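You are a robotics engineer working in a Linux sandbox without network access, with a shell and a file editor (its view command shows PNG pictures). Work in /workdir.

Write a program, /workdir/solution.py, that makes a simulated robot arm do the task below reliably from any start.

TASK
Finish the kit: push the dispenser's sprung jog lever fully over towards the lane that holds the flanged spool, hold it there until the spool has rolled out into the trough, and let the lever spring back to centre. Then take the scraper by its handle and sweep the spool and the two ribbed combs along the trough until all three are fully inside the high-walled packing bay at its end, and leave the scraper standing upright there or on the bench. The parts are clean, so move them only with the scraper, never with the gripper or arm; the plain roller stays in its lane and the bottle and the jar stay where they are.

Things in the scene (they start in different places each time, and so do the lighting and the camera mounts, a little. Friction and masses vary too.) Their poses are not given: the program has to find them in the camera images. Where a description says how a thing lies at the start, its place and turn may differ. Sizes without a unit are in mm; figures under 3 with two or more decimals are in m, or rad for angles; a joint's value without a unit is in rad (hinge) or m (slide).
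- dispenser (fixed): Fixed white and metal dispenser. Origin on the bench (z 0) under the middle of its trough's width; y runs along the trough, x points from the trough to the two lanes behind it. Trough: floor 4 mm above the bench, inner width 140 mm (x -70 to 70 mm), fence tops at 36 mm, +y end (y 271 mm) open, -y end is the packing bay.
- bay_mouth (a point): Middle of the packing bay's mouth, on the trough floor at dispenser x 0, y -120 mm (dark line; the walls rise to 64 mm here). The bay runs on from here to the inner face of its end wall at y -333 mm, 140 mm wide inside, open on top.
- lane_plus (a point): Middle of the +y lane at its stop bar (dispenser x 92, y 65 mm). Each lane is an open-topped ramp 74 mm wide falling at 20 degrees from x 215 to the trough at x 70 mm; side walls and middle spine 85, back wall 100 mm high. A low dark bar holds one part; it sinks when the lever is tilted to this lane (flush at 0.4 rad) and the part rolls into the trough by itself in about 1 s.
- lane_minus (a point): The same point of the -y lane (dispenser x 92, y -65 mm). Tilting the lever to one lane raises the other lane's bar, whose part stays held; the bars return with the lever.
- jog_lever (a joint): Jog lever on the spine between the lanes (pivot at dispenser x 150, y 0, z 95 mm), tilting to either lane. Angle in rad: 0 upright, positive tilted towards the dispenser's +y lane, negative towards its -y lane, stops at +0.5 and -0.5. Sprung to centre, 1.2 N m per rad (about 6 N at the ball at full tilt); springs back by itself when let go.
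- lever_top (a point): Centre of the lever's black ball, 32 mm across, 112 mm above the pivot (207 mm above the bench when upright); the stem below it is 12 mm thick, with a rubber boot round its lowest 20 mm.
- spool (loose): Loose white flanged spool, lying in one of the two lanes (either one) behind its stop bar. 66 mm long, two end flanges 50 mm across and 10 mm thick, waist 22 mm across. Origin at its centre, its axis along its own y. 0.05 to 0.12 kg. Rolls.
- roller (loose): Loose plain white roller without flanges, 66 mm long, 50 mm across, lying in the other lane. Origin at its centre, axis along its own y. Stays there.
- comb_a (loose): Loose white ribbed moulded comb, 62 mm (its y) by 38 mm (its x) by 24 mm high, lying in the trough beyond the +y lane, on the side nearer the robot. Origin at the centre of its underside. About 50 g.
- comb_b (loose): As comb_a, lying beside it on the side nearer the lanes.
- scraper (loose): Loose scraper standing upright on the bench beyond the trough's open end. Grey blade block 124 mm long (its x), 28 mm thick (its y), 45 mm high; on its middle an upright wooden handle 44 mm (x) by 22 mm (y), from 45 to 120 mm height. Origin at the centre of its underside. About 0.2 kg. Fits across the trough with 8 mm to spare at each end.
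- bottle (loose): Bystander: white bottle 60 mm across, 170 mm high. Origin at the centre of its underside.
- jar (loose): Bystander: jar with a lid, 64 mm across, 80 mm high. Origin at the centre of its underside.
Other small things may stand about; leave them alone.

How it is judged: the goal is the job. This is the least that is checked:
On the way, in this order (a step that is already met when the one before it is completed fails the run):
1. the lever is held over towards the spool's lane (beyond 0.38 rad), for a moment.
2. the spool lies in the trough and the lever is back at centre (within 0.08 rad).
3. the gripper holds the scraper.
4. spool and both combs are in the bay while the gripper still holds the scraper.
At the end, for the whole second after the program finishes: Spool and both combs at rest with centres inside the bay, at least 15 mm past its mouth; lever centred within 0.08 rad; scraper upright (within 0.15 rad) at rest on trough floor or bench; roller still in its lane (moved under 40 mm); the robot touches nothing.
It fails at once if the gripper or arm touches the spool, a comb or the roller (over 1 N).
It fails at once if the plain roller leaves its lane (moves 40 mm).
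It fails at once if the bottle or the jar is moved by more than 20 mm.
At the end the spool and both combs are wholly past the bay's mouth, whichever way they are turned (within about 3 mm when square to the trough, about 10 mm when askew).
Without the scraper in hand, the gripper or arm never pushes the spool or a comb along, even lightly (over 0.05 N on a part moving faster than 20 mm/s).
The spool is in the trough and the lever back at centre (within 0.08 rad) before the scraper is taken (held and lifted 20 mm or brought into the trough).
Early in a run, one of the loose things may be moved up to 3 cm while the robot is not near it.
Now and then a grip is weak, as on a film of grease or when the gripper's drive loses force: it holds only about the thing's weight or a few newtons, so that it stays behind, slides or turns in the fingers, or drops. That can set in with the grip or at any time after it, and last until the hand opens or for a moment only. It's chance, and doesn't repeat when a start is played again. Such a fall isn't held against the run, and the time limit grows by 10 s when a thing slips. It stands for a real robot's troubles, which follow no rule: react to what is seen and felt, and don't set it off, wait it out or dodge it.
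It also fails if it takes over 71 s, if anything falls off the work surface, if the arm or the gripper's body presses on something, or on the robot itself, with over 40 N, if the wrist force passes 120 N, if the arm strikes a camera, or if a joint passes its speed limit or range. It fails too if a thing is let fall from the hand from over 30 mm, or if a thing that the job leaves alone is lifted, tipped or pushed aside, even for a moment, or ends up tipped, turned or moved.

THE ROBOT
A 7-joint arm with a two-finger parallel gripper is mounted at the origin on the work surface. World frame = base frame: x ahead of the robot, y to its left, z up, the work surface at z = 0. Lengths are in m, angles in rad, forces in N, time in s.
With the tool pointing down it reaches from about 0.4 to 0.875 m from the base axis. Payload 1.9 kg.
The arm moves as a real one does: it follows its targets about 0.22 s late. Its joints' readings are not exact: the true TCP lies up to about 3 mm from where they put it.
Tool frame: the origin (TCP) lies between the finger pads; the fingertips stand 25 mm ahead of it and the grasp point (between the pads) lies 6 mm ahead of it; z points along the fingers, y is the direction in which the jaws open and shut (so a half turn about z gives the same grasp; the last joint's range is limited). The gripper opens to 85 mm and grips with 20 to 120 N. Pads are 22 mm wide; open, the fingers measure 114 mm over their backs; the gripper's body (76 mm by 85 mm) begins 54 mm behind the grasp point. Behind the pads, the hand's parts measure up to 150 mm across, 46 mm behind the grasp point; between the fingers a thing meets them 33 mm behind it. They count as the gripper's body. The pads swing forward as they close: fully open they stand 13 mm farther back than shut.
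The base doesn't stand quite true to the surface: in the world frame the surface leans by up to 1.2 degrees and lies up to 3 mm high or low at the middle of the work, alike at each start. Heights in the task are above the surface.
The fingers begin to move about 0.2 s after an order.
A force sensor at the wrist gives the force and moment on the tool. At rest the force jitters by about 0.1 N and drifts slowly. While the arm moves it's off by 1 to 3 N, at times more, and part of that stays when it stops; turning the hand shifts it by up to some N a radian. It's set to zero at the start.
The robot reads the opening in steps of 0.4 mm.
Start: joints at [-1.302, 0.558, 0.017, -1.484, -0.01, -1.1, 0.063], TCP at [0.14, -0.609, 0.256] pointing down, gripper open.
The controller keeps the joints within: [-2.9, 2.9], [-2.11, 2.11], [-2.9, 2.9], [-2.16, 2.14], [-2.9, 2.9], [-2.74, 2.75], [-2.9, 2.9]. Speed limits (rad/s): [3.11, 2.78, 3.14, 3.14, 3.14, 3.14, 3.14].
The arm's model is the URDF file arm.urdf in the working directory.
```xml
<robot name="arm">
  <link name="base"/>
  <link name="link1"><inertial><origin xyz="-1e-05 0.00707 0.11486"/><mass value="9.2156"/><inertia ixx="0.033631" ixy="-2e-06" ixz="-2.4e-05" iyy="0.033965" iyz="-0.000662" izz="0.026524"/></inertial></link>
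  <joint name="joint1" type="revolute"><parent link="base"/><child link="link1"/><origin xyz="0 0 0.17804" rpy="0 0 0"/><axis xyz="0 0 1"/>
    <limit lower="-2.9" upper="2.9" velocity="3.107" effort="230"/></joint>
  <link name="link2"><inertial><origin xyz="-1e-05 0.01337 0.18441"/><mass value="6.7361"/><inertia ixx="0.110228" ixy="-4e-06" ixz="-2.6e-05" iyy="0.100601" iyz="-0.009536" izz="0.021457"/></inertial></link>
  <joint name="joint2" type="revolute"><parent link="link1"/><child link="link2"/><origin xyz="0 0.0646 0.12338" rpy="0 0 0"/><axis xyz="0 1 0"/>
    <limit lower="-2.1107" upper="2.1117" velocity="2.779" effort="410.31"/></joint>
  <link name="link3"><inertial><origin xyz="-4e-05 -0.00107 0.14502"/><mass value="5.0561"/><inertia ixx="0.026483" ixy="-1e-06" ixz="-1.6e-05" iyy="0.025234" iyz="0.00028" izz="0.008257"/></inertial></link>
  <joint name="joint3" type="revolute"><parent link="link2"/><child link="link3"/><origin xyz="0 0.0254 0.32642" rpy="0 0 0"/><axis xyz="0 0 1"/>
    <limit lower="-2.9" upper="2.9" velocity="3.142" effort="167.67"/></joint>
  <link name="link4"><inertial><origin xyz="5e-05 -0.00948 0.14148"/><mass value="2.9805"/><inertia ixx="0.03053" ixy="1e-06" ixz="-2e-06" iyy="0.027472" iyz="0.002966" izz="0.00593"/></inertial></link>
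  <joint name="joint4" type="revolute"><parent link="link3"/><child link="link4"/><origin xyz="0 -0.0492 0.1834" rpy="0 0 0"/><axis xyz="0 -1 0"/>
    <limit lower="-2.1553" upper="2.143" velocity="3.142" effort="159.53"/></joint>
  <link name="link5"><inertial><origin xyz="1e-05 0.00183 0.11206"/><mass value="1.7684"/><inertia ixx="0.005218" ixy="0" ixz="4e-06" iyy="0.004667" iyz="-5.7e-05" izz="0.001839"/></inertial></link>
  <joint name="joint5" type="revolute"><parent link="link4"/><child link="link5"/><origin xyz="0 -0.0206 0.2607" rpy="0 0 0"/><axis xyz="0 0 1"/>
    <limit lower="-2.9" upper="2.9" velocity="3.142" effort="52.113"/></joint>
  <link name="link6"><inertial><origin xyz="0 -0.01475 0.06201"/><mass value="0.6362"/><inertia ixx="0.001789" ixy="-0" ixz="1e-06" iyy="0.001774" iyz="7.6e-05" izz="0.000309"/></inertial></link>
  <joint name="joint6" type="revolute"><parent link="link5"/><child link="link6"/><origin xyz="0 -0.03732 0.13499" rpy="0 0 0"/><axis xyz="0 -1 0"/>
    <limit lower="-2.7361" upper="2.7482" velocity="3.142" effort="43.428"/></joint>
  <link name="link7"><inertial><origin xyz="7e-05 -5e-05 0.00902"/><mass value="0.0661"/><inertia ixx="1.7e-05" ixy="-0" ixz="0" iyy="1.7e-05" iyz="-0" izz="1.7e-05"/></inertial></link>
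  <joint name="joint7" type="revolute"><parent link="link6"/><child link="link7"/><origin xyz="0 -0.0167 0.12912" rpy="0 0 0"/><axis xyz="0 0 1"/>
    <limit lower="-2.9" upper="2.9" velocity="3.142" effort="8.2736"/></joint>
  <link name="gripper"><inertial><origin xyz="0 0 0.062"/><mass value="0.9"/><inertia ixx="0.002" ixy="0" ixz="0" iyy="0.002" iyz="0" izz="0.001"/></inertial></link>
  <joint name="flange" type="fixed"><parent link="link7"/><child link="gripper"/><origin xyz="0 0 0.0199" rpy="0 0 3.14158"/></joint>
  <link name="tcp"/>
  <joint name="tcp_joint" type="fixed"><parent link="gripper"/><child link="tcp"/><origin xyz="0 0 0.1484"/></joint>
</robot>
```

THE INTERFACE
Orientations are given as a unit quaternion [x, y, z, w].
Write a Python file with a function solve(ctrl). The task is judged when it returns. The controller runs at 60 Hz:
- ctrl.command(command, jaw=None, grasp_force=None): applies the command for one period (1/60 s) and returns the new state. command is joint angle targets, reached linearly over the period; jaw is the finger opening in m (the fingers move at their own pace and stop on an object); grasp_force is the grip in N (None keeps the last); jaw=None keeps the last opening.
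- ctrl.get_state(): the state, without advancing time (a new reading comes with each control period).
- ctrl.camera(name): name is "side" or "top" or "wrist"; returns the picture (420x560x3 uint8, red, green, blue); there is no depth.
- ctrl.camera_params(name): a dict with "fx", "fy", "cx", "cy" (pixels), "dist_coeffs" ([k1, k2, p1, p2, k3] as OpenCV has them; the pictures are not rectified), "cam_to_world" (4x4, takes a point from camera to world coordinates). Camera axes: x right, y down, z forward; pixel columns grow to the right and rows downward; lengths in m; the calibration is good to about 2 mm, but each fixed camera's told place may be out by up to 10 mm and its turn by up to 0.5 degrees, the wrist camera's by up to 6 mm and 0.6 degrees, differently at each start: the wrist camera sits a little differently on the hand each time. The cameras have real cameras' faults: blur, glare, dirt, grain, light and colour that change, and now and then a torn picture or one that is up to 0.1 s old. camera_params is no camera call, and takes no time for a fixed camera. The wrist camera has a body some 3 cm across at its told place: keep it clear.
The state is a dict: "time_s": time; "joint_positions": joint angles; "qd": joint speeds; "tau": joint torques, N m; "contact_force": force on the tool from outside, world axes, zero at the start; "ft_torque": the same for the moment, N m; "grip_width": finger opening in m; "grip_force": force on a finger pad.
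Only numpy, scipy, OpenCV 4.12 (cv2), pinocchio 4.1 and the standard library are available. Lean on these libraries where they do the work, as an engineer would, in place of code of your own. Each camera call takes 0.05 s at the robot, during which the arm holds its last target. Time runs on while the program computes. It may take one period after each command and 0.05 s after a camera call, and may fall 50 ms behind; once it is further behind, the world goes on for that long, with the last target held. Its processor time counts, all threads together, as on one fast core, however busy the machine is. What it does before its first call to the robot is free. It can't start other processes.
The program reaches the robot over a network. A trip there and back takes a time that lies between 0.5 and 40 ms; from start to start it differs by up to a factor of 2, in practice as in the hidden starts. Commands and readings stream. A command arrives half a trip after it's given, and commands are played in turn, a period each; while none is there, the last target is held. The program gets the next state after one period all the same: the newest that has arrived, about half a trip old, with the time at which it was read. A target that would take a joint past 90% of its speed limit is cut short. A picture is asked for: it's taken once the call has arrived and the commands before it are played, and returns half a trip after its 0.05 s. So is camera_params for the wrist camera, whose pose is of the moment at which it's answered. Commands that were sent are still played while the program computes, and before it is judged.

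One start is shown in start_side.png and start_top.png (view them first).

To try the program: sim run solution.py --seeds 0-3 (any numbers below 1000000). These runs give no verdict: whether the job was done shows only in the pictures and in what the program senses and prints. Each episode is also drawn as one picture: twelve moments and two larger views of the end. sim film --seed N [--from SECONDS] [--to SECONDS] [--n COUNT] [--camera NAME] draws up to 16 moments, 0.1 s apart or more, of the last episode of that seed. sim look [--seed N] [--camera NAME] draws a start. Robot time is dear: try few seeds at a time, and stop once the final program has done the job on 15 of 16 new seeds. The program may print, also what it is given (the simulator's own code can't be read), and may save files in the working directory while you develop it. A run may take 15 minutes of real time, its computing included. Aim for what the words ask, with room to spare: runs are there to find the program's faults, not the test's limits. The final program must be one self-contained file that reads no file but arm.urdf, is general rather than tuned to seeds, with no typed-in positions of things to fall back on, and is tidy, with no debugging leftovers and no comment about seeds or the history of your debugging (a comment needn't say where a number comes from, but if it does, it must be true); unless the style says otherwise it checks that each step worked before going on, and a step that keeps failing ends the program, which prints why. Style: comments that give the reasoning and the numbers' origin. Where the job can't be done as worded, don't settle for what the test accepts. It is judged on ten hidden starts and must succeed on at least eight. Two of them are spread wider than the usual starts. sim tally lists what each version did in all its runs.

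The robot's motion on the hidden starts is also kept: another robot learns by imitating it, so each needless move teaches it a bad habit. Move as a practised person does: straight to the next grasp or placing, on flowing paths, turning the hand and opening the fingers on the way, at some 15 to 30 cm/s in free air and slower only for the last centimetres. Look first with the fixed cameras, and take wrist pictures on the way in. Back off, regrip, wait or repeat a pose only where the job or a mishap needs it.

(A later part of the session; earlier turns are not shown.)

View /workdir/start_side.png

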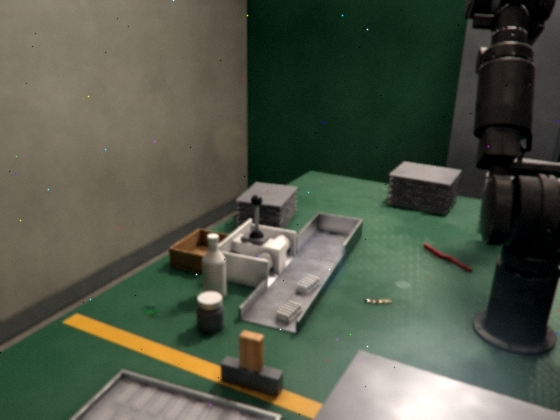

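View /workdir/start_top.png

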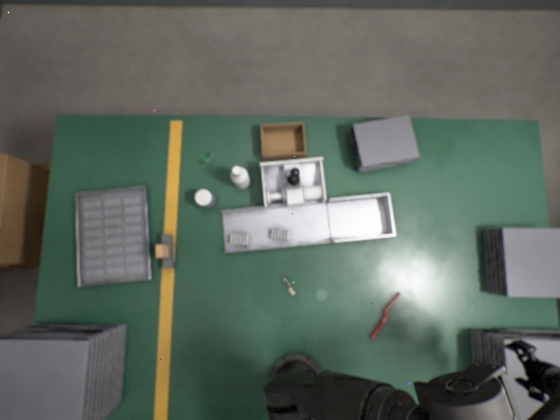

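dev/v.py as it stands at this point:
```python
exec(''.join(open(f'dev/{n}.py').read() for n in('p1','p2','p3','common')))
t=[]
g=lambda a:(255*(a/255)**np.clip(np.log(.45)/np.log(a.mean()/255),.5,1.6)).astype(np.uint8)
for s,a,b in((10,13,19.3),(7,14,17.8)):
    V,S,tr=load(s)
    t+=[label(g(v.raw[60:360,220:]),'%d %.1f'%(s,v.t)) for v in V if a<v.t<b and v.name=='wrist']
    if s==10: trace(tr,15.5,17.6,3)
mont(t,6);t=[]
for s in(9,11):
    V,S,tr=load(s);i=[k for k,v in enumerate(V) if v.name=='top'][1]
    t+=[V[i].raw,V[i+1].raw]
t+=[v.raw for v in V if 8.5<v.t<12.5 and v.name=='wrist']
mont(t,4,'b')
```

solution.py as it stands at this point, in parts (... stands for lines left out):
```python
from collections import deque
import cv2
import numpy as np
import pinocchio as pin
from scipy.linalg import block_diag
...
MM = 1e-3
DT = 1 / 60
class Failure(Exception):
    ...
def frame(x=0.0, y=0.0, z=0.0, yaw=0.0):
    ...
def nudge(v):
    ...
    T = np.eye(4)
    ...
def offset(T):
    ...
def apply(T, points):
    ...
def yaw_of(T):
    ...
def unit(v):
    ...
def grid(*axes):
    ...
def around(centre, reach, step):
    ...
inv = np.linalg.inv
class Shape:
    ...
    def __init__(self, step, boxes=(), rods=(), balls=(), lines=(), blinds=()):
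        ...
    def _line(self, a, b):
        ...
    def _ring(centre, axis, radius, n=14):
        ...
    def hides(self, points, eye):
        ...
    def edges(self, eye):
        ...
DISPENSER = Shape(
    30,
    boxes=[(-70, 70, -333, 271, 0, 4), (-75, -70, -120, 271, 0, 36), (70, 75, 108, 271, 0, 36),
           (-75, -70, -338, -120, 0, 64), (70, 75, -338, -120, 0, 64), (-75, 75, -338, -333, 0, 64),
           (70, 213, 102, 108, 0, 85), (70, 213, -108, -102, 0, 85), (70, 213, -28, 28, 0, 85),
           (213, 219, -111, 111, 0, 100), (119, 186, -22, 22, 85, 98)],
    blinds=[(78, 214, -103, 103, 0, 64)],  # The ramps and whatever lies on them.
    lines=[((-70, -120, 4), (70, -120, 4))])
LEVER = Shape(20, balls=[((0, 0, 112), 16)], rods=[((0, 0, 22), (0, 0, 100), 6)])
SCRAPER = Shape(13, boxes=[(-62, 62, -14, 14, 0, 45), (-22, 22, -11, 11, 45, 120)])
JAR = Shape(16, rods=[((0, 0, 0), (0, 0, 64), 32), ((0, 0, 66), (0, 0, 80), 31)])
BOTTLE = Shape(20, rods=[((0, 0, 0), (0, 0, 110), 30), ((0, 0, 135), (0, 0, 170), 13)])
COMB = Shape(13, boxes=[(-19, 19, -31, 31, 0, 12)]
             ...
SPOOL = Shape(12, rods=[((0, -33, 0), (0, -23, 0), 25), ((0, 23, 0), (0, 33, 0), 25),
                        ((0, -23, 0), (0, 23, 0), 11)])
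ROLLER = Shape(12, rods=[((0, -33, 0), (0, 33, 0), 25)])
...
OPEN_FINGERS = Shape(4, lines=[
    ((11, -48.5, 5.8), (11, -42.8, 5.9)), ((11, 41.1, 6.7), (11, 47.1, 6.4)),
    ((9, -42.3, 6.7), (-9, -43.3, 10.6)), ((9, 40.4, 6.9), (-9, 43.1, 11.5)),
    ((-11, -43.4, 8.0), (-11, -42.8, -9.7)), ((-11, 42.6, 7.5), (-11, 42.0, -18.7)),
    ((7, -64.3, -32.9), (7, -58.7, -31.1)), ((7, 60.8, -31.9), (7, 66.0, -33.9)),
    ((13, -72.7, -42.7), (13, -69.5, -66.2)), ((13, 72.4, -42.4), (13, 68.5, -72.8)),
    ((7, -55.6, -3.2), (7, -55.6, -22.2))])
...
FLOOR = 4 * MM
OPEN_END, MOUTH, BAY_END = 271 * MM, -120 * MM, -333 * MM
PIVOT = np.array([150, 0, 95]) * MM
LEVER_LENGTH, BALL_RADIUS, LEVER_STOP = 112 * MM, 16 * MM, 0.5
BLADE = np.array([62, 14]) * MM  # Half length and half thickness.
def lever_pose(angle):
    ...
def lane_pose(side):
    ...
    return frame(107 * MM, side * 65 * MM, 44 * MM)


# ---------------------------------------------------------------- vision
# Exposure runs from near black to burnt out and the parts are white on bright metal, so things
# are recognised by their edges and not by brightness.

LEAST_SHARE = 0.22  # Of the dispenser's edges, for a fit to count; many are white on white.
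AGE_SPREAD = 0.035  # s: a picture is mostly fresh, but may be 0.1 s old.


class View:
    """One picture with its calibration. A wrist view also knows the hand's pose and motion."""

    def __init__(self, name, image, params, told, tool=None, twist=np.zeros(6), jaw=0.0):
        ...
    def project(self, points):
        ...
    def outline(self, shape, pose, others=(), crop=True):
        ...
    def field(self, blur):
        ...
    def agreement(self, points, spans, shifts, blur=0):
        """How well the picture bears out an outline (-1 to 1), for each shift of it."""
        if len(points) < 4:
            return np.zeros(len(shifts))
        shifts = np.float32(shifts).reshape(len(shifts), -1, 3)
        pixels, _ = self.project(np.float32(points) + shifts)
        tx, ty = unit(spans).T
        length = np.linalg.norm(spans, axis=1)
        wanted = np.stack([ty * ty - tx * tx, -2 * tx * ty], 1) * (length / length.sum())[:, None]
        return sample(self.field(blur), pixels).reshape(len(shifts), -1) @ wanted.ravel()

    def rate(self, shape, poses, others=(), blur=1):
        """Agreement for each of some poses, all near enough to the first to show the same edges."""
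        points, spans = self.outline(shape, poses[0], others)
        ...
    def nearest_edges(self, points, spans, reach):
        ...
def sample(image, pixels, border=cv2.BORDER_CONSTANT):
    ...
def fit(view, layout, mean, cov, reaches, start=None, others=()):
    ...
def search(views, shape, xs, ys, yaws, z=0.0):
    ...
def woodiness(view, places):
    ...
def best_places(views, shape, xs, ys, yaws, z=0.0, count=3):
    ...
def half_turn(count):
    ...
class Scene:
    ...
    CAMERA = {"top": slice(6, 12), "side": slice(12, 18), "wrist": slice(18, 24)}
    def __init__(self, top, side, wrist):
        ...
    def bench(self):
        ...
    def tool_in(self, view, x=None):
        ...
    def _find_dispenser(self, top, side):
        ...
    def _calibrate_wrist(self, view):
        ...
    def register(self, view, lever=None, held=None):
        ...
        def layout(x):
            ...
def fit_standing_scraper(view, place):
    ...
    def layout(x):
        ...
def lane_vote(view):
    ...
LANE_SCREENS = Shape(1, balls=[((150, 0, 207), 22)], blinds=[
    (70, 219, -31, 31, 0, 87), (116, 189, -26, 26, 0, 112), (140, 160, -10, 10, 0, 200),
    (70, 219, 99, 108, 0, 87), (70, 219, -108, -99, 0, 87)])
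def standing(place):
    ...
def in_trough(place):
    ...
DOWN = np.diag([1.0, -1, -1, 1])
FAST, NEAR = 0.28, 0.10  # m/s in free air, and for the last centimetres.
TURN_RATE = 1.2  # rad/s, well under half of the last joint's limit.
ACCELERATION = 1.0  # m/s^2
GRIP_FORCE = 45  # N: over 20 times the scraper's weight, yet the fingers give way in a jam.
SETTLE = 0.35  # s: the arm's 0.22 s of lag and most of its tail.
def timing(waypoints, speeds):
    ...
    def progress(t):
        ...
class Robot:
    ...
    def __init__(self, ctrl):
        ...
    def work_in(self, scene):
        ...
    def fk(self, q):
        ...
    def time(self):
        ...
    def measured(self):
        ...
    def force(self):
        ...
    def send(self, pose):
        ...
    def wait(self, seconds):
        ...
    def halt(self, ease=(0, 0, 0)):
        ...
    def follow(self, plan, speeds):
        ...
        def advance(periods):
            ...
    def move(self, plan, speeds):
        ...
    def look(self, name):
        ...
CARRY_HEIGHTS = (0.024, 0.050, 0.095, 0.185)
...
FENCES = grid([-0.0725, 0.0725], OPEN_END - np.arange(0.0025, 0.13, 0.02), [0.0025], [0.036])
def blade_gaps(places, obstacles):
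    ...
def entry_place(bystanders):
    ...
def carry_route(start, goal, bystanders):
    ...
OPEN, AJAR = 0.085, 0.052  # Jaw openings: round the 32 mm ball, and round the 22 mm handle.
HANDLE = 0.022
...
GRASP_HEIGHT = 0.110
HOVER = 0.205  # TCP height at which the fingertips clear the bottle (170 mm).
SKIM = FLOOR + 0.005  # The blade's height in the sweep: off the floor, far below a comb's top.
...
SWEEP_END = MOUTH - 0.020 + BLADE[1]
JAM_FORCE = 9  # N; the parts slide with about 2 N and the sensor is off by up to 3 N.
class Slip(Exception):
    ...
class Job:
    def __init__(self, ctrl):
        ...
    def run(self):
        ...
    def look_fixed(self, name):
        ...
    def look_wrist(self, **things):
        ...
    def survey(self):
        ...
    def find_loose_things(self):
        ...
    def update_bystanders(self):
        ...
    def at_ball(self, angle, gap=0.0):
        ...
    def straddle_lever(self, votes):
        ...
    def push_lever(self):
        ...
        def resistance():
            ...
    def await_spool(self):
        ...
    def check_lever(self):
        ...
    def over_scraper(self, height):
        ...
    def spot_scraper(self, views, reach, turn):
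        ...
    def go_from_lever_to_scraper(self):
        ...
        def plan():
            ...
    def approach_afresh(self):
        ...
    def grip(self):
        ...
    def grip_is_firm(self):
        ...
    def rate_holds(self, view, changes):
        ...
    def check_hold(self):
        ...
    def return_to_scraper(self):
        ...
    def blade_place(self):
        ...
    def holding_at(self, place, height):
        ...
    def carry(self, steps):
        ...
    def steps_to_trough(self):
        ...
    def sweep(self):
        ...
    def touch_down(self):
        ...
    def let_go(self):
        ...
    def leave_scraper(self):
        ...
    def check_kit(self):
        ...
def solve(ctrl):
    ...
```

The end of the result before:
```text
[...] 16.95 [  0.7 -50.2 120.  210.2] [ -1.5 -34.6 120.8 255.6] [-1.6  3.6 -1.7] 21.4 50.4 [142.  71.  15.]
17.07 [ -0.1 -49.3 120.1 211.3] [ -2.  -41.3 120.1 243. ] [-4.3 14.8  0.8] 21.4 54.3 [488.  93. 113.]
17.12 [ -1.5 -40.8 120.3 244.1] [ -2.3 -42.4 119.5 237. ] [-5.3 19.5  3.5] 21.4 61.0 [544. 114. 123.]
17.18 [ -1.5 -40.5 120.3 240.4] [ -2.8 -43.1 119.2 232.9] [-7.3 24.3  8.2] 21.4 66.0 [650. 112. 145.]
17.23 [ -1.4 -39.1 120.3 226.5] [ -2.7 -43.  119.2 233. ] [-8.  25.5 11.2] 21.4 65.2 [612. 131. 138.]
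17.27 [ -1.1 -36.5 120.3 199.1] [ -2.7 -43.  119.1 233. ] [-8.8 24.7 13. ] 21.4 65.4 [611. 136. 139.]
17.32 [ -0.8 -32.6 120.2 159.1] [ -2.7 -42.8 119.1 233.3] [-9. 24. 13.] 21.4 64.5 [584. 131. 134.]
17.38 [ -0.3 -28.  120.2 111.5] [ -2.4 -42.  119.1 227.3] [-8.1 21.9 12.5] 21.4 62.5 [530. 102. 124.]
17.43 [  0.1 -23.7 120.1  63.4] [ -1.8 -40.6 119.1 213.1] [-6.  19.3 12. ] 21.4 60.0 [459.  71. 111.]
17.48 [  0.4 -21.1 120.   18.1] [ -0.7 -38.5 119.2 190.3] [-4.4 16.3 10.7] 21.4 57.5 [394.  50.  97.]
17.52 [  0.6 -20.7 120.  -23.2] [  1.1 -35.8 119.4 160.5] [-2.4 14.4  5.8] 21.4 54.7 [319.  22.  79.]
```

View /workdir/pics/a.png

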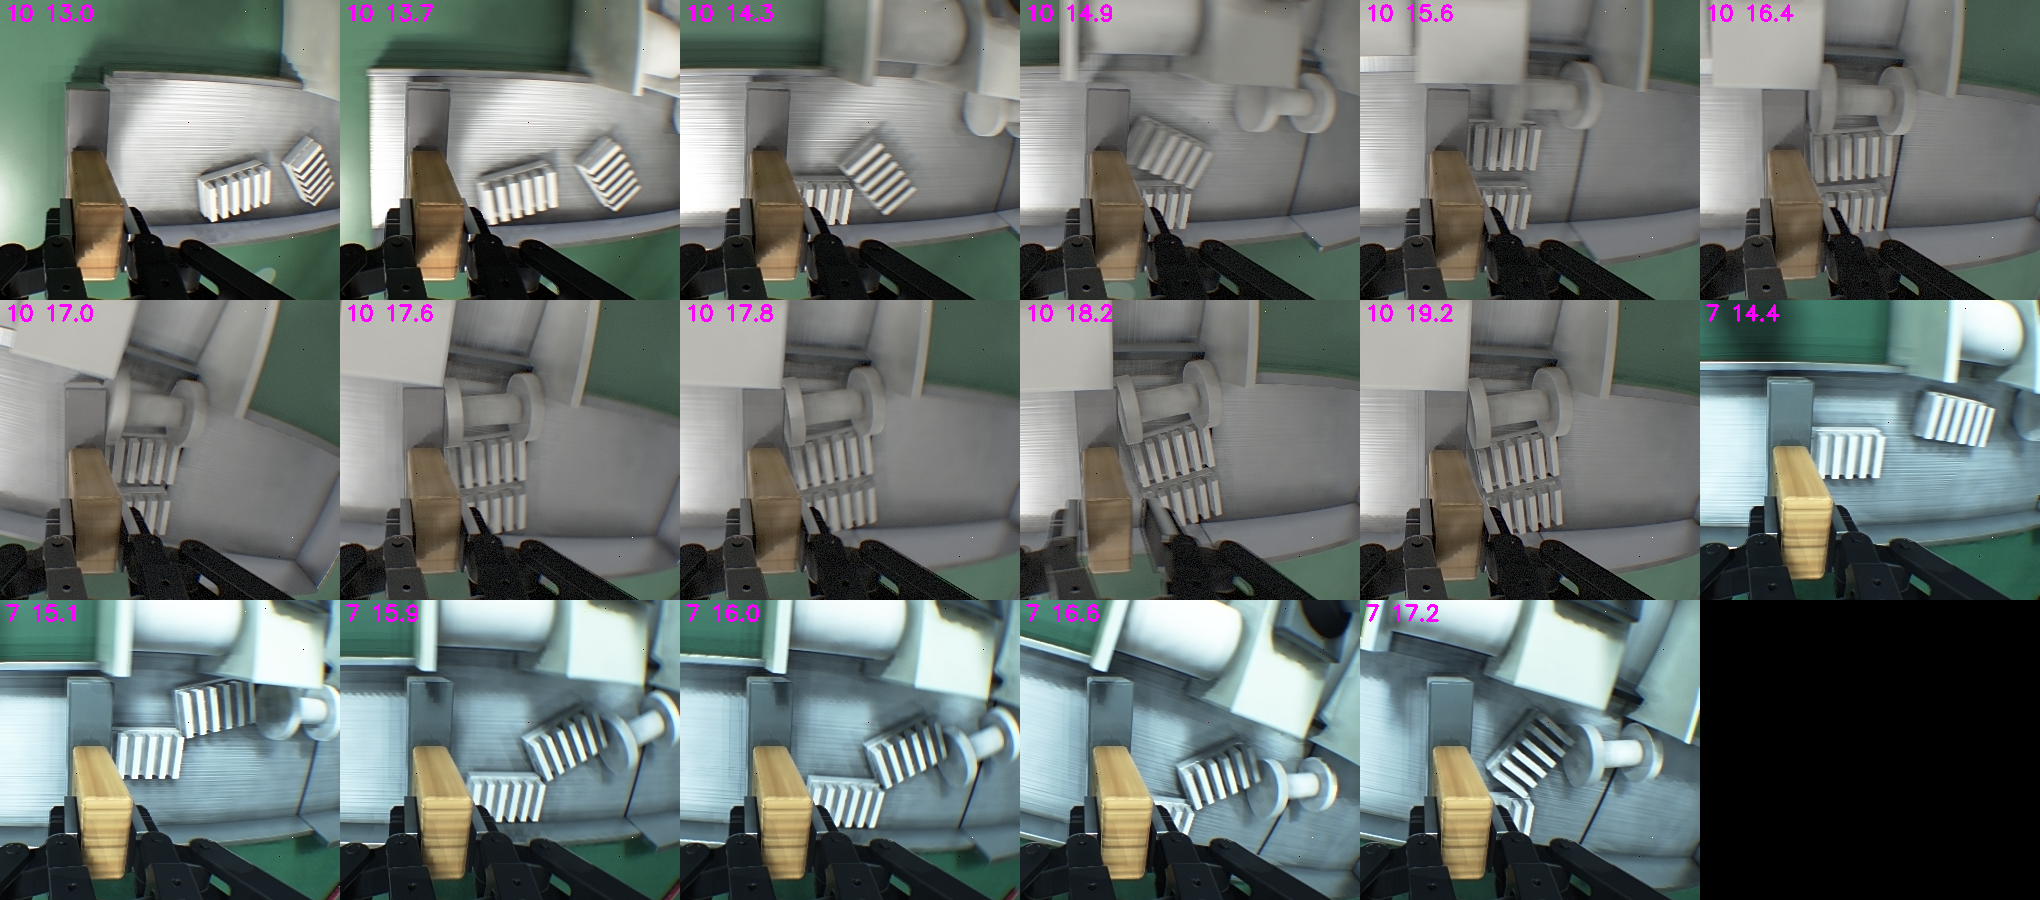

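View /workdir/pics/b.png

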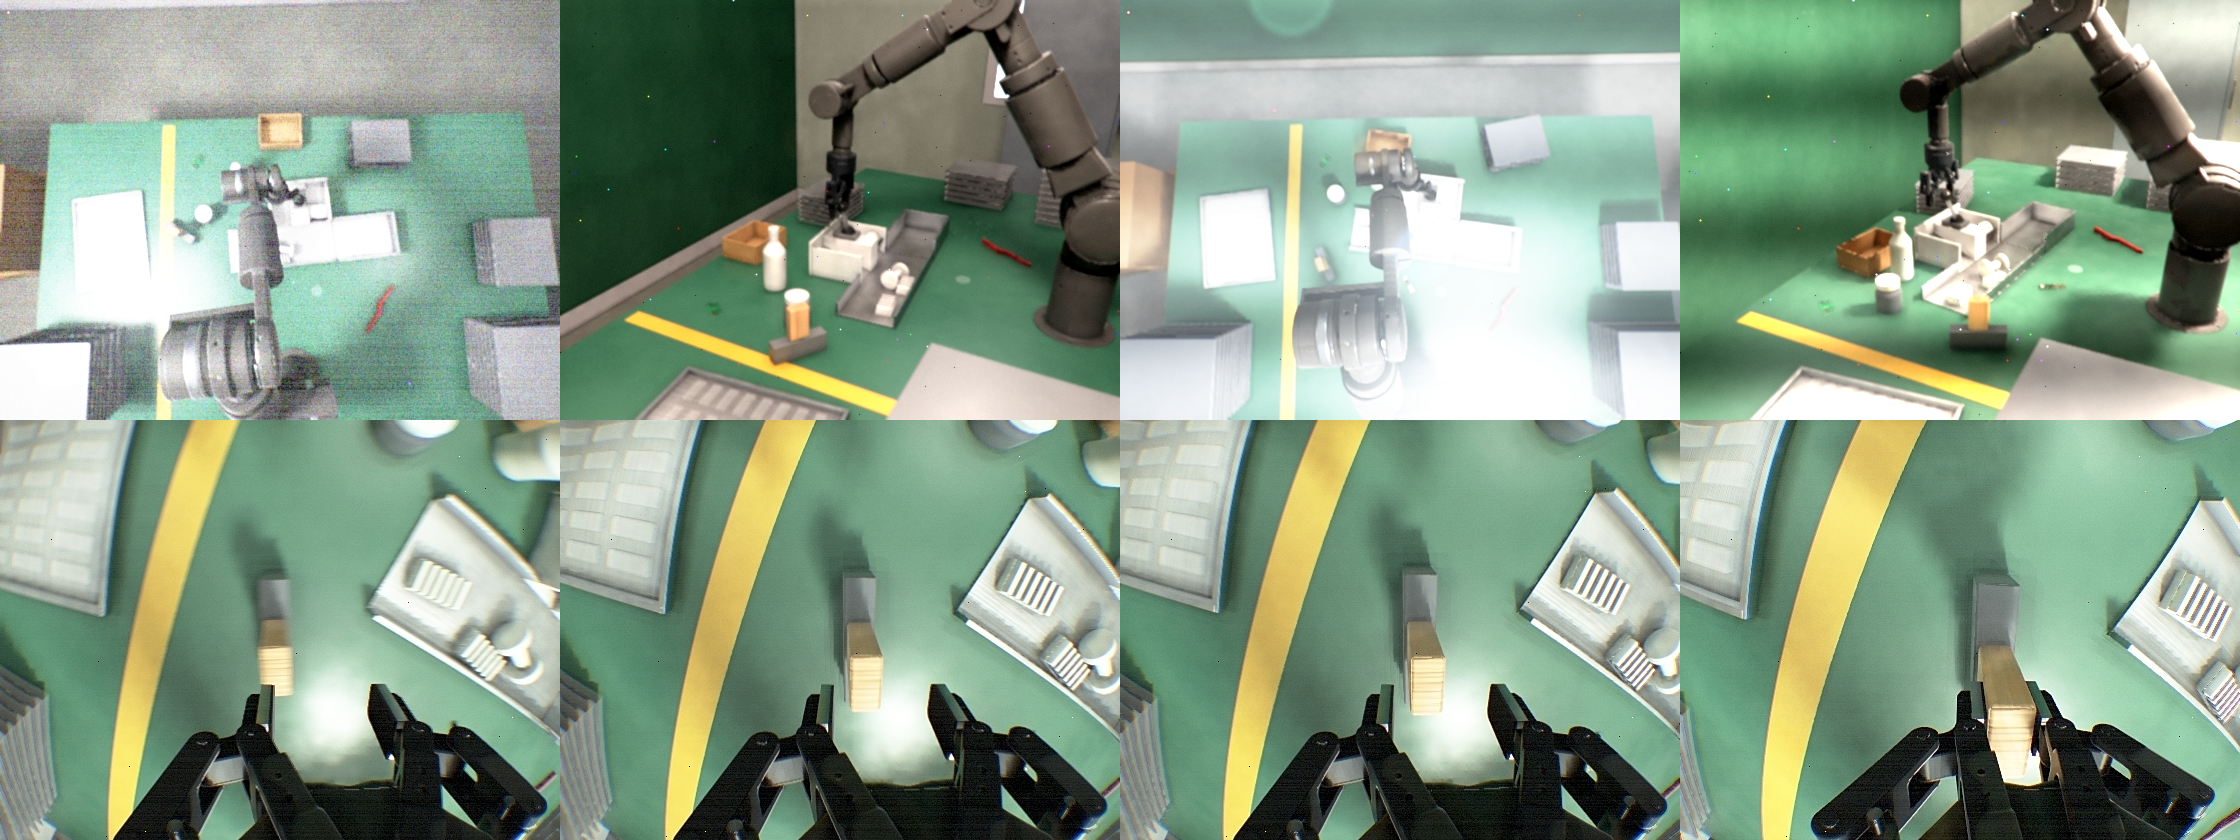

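```bash
cd /workdir; python - <<'E'
exec(open('dev/ed.py').read())
sub('p2','''        length = np.linalg.norm(spans, axis=1)
        wanted = np.stack([ty * ty - tx * tx, -2 * tx * ty], 1) * (length / length.sum())[:, None]
''','''        wanted = np.stack([ty * ty - tx * tx, -2 * tx * ty], 1)
        # Edges in a rare direction weigh more, or a long thing could slide along its own sides.
        weight = np.linalg.norm(spans, axis=1)
        weight /= (np.maximum(wanted @ wanted.T, 0) ** 2 @ weight) ** BAL
        wanted *= (weight / weight.sum())[:, None]
''','LEAST_SHARE =','BAL=.8\nLEAST_SHARE =')
E
cat > dev/v.py <<'E'
exec(''.join(open(f'dev/{n}.py').read() for n in('p1','p2','p3','common')))
t=[]
for s,p in((11,[-.13,.356,.524]),(8,[.018,.458,.698])):
    V,S,tr=load(s)
    for v in [v for v in V if v.t>8.5 and v.name=='wrist' and v.pose is not None][:3]:
        v.screens=[(v.hand,S.tool_in(v))]
        for BAL in(0,.8):
            r=best_places([v],SCRAPER,around(p[0],.04,.003),around(p[1],.04,.003),around(p[2],.2,.1),count=1)[0];f=fit_standing_scraper(v,r[1]);print(s,v.t,BAL,round(r[0],2),r[1]*1e3,f[0]*1e3,f[1])
        im=zoom(v.raw,2);draw(im,v,[(DISPENSER,v.pose),(SCRAPER,v.pose@standing(f[0]))],2,k=.15);t.append(label(im[100:700,500:],'%d %.1f'%(s,v.t)))
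mont(t,3)
DOWN=np.diag([1.,-1,-1,1]);np.set_printoptions(precision=2)
for BAL in(0,.8):
 for s,x in{4:-1.9,5:-2.4,6:-.9,7:-.5,8:.3,9:-1.9,10:-.7,11:-7}.items():
    V,S,tr=load(s);out=[]
    for dz,pt in((0,0),(.008,0),(.015,0),(.024,0),(0,.1)):
        held=nudge([0,0,-dz,0,pt,0])@DOWN@frame(x*MM,0,-.1108);g=grid(np.arange(-.006,.031,.002),around(0,.24,.02))
        P=np.array([held]+[nudge([0,0,a,0,b,0])@held for a,b in g]);mv=np.linalg.norm(P[:,:3,3]-held[:3,3],axis=1);d=[]
        for v in [v for v in V if v.name=='wrist' and v.jaw<.024 and v.t<17]:
            c=S.tool_in(v);sc=v.rate(SCRAPER,c@P,[(v.hand,c)]);d.append(sc[mv>.007].max()-sc[mv<.004].max())
        out.append('%.2f..%.2f'%(min(d),max(d)))
    print(BAL,s,out)
E
python dev/v.py
```

View /workdir/pics/a.png

```text
11 9.8417 0 0.7 [-140.5  348.5  524. ] [-140.9  348.2  552.5] 0.3908375
11 9.8417 0.8 0.76 [-140.5  348.5  557.3] [-141.2  348.8  560.7] 0.48240036
11 10.175 0 0.86 [-142.   348.5  590.7] [-142.7  349.6  562.3] 0.6682434
11 10.175 0.8 0.88 [-142.8  349.2  557.3] [-142.7  349.9  558.4] 0.75148344
11 10.6667 0 0.94 [-142.8  349.2  557.3] [-142.5  348.9  566.5] 0.70123917
11 10.6667 0.8 0.95 [-142.8  349.2  557.3] [-142.5  348.9  566.5] 0.70123917
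8 9.55 0 0.88 [  7.5 456.5 731.3] [  7.4 457.  735.9] 0.5097801
8 9.55 0.8 0.89 [  7.5 457.3 731.3] [  7.3 457.4 738.1] 0.5494863
8 9.8917 0 0.99 [  9.  455.  764.7] [  8.6 454.6 784.4] 0.5122739
8 9.8917 0.8 0.98 [  9.  455.  764.7] [  8.6 454.6 784.4] 0.5122739
8 11.5917 0 0.83 [  2.3 450.5 698. ] [  3.9 451.7 741.7] 0.5594967
8 11.5917 0.8 0.78 [  2.3 449.8 731.3] [  3.6 451.2 747.8] 0.53099203
0 4 ['-0.01..0.03', '0.02..0.17', '0.10..0.21', '0.11..0.24', '0.12..0.24']
0 5 ['-0.09..-0.02', '0.05..0.11', '0.05..0.14', '0.11..0.26', '0.03..0.15']
0 6 ['-0.09..-0.04', '0.04..0.13', '0.07..0.22', '0.09..0.22', '0.07..0.15']
0 7 ['-0.05..0.04', '0.07..0.14', '0.12..0.22', '0.15..0.28', '0.13..0.19']
0 8 ['-0.12..-0.06', '0.04..0.08', '0.10..0.20', '0.14..0.28', '0.10..0.15']
0 9 ['0.05..0.10', '0.09..0.19', '0.14..0.25', '0.16..0.31', '0.11..0.23']
0 10 ['-0.08..0.02', '0.05..0.11', '0.09..0.20', '0.09..0.27', '0.09..0.15']
0 11 ['-0.08..-0.01', '-0.04..-0.00', '0.05..0.16', '0.14..0.23', '0.13..0.18']
0.8 4 ['-0.03..0.03', '0.03..0.16', '0.11..0.24', '0.15..0.28', '0.14..0.31']
0.8 5 ['-0.12..-0.01', '0.09..0.13', '0.06..0.18', '0.13..0.31', '0.02..0.20']
0.8 6 ['-0.10..-0.06', '0.05..0.14', '0.10..0.22', '0.10..0.21', '0.08..0.19']
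0.8 7 ['-0.04..0.05', '0.08..0.14', '0.19..0.24', '0.17..0.32', '0.12..0.21']
0.8 8 ['-0.16..-0.08', '0.03..0.09', '0.14..0.22', '0.19..0.30', '0.14..0.19']
0.8 9 ['0.03..0.10', '0.09..0.19', '0.15..0.26', '0.18..0.34', '0.10..0.27']
0.8 10 ['-0.12..0.00', '0.08..0.14', '0.12..0.24', '0.13..0.33', '0.10..0.20']
0.8 11 ['-0.15..-0.03', '-0.04..-0.01', '0.07..0.19', '0.19..0.28', '0.17..0.27']
```

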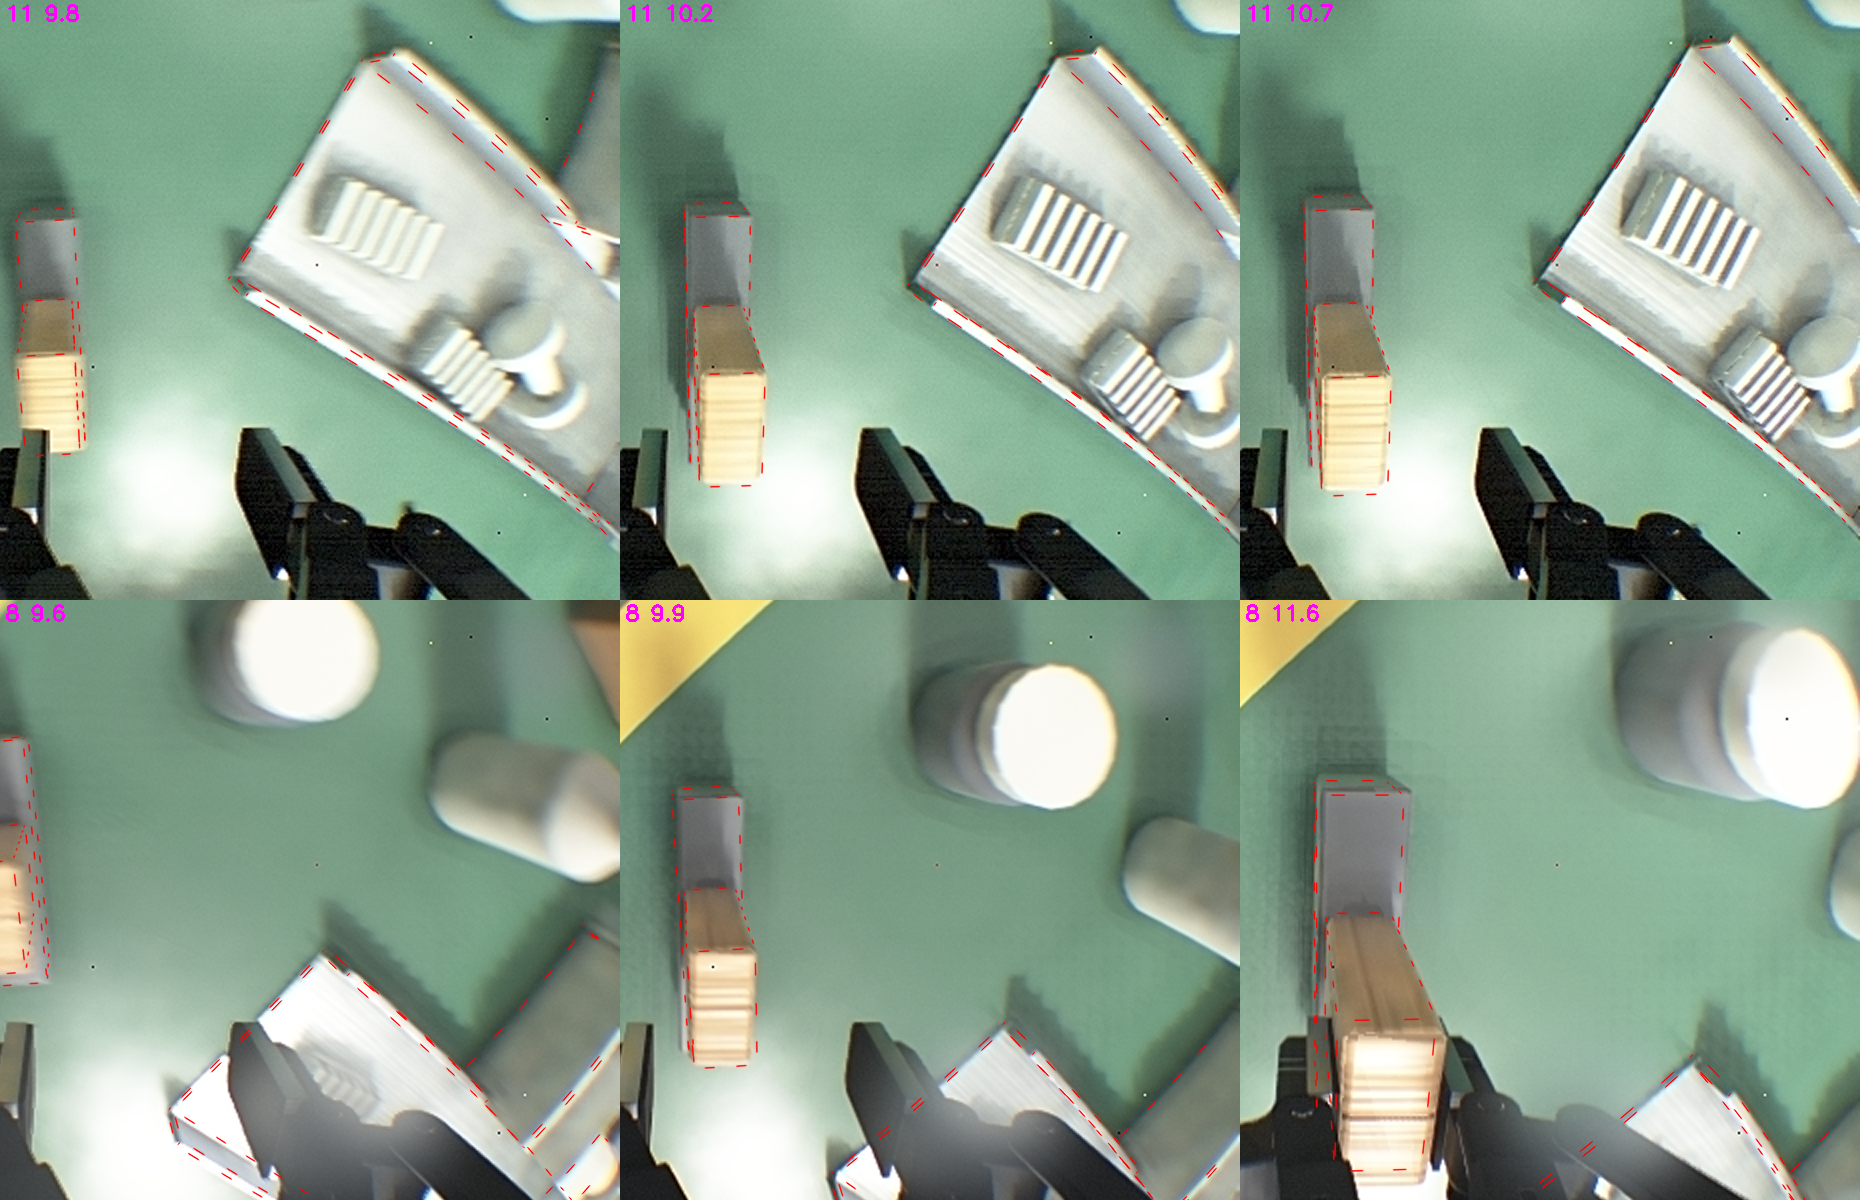

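```bash
cd /workdir; cat > dev/v.py <<'E'
exec(''.join(open(f'dev/{n}.py').read() for n in('p1','p2','p3','common')))
import time
t=[];f=lambda r:[(round(float(a),2),(b*1e3).round().astype(int).tolist()) for a,b in r]
BOX=Shape(10,boxes=[(-19,19,-31,31,0,24)])
for s in range(4,12):
    V,S,tr=load(s);W=[v for v in V if v.name=='wrist' and v.pose is not None]
    for v in W: v.screens=[(v.hand,S.tool_in(v))]
    sd=[v for v in V if v.name=='side' and v.t>9.5][0];pre=[v for v in W if 7<v.t<sd.t]
    print(s,'spool side',f(best_places([sd],SPOOL,np.arange(-.045,.072,.004),np.arange(-.1,.11,.004),half_turn(10),FLOOR+.025,2)))
    for sh in(COMB,BOX): print('   combs pre',f(best_places(pre[-2:]+[sd]*(sh is BOX),sh,around(0,.05,.003),np.arange(.05,.28,.003),half_turn(14),FLOOR,3)))
    v=W[-1];sd=[v for v in V if v.name=='side'][-1];im=zoom(255*(v.raw/255)**.7,2)
    for n,sh,z in(('spool',SPOOL,FLOOR+.025),('comb',COMB,FLOOR),('box',BOX,FLOOR)):
        t0=time.process_time()
        r=best_places([v],sh,np.arange(-.05,.068 if sh is SPOOL else .052,.003),np.arange(-.32,-.15 if s!=10 else 0,.003),half_turn(14),z,3 if sh is not SPOOL else 2)
        print('   ',n,'bay',f(r),'left',f(best_places([v,sd],sh,around(0,.05,.004),np.arange(-.09,.27,.004),half_turn(10),z,1)),round(time.process_time()-t0,2))
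        if sh is not BOX: draw(im,v,[(sh,v.pose@frame(p[0],p[1],z,p[2])) for _,p in r[:-1]],2,k=.15)
    t.append(label(im[180:600,560:1080],str(s)))
mont(t,4)
E
python dev/v.py
```

View /workdir/pics/a.png

```text
4 spool side [(0.65, [-1, -77, 0]), (0.47, [-9, 72, 942])]
   combs pre [(0.54, [25, 208, 449]), (0.47, [-24, 80, 299]), (0.37, [40, 176, 449])]
   combs pre [(0.46, [-23, 82, 299]), (0.34, [24, 205, 449]), (0.23, [-24, 240, 0])]
    spool bay [(0.63, [-3, -234, 0]), (0.36, [23, -174, -1571])] left [(0.21, [45, -36, 733])] 0.4
    comb bay [(0.5, [23, -174, -75]), (0.4, [-36, -188, 0]), (0.32, [5, -228, -1571])] left [(0.23, [50, -39, 628])] 0.33
    box bay [(0.54, [-35, -154, 0]), (0.45, [24, -172, 224]), (0.41, [-17, -252, 0])] left [(0.2, [-20, -78, 105])] 0.15
5 spool side [(0.58, [-1, 52, 105]), (0.3, [73, 108, -209])]
   combs pre [(0.51, [-32, 169, 0]), (0.37, [46, 253, -1646]), (0.28, [-44, 254, -1571])]
   combs pre [(0.42, [-32, 167, 0]), (0.29, [49, 244, 0]), (0.19, [-44, 118, -224])]
    spool bay [(0.46, [18, -176, 1047]), (0.26, [-27, -233, -1496])] left [(0.16, [-38, -6, 105])] 0.44
    comb bay [(0.48, [-36, -232, 75]), (0.42, [-39, -189, 75]), (0.32, [-30, -270, 224])] left [(0.2, [-41, 250, 419])] 0.36
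    box bay [(0.49, [-36, -231, 75]), (0.42, [-39, -191, 75]), (0.41, [-36, -150, -75])] left [(0.21, [-21, 215, -1571])] 0.19
6 spool side [(0.28, [-29, -13, 628]), (0.26, [23, -5, 314])]
   combs pre [(0.29, [-46, 253, -1571]), (0.19, [-2, 254, -1571]), (0.14, [-54, 111, -224])]
   combs pre [(0.21, [-32, 254, -1571]), (0.15, [31, 254, -1571]), (0.1, [-50, 211, 0])]
    spool bay [(0.62, [16, -231, -823]), (0.36, [43, -172, -1571])] left [(0.17, [50, -28, 524])] 0.24
    comb bay [(0.45, [48, -186, 0]), (0.37, [-39, -188, 0]), (0.26, [15, -241, 748])] left [(0.12, [44, 242, -1571])] 0.19
    box bay [(0.56, [36, -165, -1571]), (0.5, [45, -219, -1571]), (0.41, [-35, -152, 0])] left [(0.19, [52, 242, -942])] 0.1
7 spool side [(0.47, [36, -70, 838]), (0.38, [-27, 10, 628])]
   combs pre [(0.38, [4, 164, 0]), (0.25, [-38, 253, -1571]), (0.23, [30, 255, -1496])]
   combs pre [(0.3, [-54, 241, -75]), (0.28, [1, 160, -1571]), (0.28, [-44, 164, -1571])]
    spool bay [(0.63, [26, -209, 0]), (0.39, [44, -166, -1571])] left [(0.19, [-45, -82, 0])] 0.27
    comb bay [(0.45, [-53, -186, -75]), (0.44, [48, -293, 0]), (0.42, [36, -159, -1571])] left [(0.21, [-35, -25, -105])] 0.19
    box bay [(0.57, [37, -159, -1571]), (0.55, [49, -284, 0]), (0.47, [-39, -172, -1496])] left [(0.21, [-32, 260, -1257])] 0.1
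8 spool side [(0.49, [-6, 56, -105]), (0.32, [-29, -35, 628])]
   combs pre [(0.2, [46, 227, -1571]), (0.09, [45, 179, -1571]), (0.0, [-27, 221, 1272])]
   combs pre [(0.12, [45, 171, -1571]), (0.09, [-1, 190, 1047]), (0.08, [-23, 253, -1496])]
    spool bay [(0.47, [-6, -233, 0]), (0.27, [9, -172, -1571])] left [(0.18, [-29, 242, 105])] 0.25
    comb bay [(0.42, [10, -173, 0]), (0.33, [-48, -189, 0]), (0.32, [48, -323, 0])] left [(0.26, [48, -37, 314])] 0.21
    box bay [(0.47, [-50, -150, 75]), (0.42, [46, -281, -1571]), (0.37, [0, -168, -1571])] left [(0.23, [40, -50, -1257])] 0.12
9 spool side [(0.57, [-7, 62, -209]), (0.54, [-23, 102, 1047])]
   combs pre [(0.0, [-54, 47, -1646]), (0.0, [-54, 86, -1646]), (0.0, [-54, 125, -1646])]
   combs pre [(0.23, [-27, 199, 75]), (0.19, [-34, 236, 150]), (0.18, [-50, 82, 0])]
    spool bay [(0.37, [-46, -236, -1646]), (0.32, [1, -165, -1571])] left [(0.17, [-37, 25, 314])] 0.28
    comb bay [(0.49, [-50, -237, 0]), (0.35, [-52, -186, 224]), (0.26, [49, -319, 0])] left [(0.2, [51, 118, 0])] 0.22
    box bay [(0.44, [-51, -191, 0]), (0.42, [-50, -241, 150]), (0.32, [-46, -151, -150])] left [(0.22, [-47, 58, 0])] 0.11
10 spool side [(0.59, [53, -74, 0]), (0.46, [-35, 88, 105])]
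   combs pre [(0.15, [-39, 255, 1421]), (0.13, [41, 254, -1571]), (0.11, [-6, 254, -1646])]
   combs pre [(0.18, [-26, 133, 299]), (0.15, [43, 255, -1496]), (0.15, [-15, 48, -1421])]
    spool bay [(0.24, [45, -65, 374]), (0.23, [-3, -82, -1197])] left [(0.32, [-41, -56, 0])] 0.61
    comb bay [(0.47, [-39, -108, 449]), (0.38, [-25, -54, -1346]), (0.37, [3, -80, 374])] left [(0.2, [-28, -47, -1571])] 0.34
    box bay [(0.39, [42, -77, 299]), (0.33, [-2, -81, -1272]), (0.28, [-46, -88, 524])] left [(0.25, [-31, -50, -1466])] 0.15
11 spool side [(0.41, [68, 49, 524]), (0.37, [54, -24, 628])]
   combs pre [(0.68, [-8, 230, 150]), (0.64, [-46, 103, -150]), (0.49, [-3, 197, 150])]
   combs pre [(0.45, [-21, 253, -1571]), (0.38, [-40, 99, -1646]), (0.36, [-40, 136, -1646])]
    spool bay [(0.62, [36, -233, 224]), (0.3, [15, -159, -1496])] left [(0.2, [-28, -80, 0])] 0.27
    comb bay [(0.39, [14, -179, 75]), (0.32, [47, -312, 0]), (0.31, [-49, -171, -1496])] left [(0.17, [-21, -87, 0])] 0.21
    box bay [(0.45, [13, -164, -1571]), (0.41, [43, -294, -1571]), (0.39, [45, -235, 374])] left [(0.21, [-20, -64, 0])] 0.1
```

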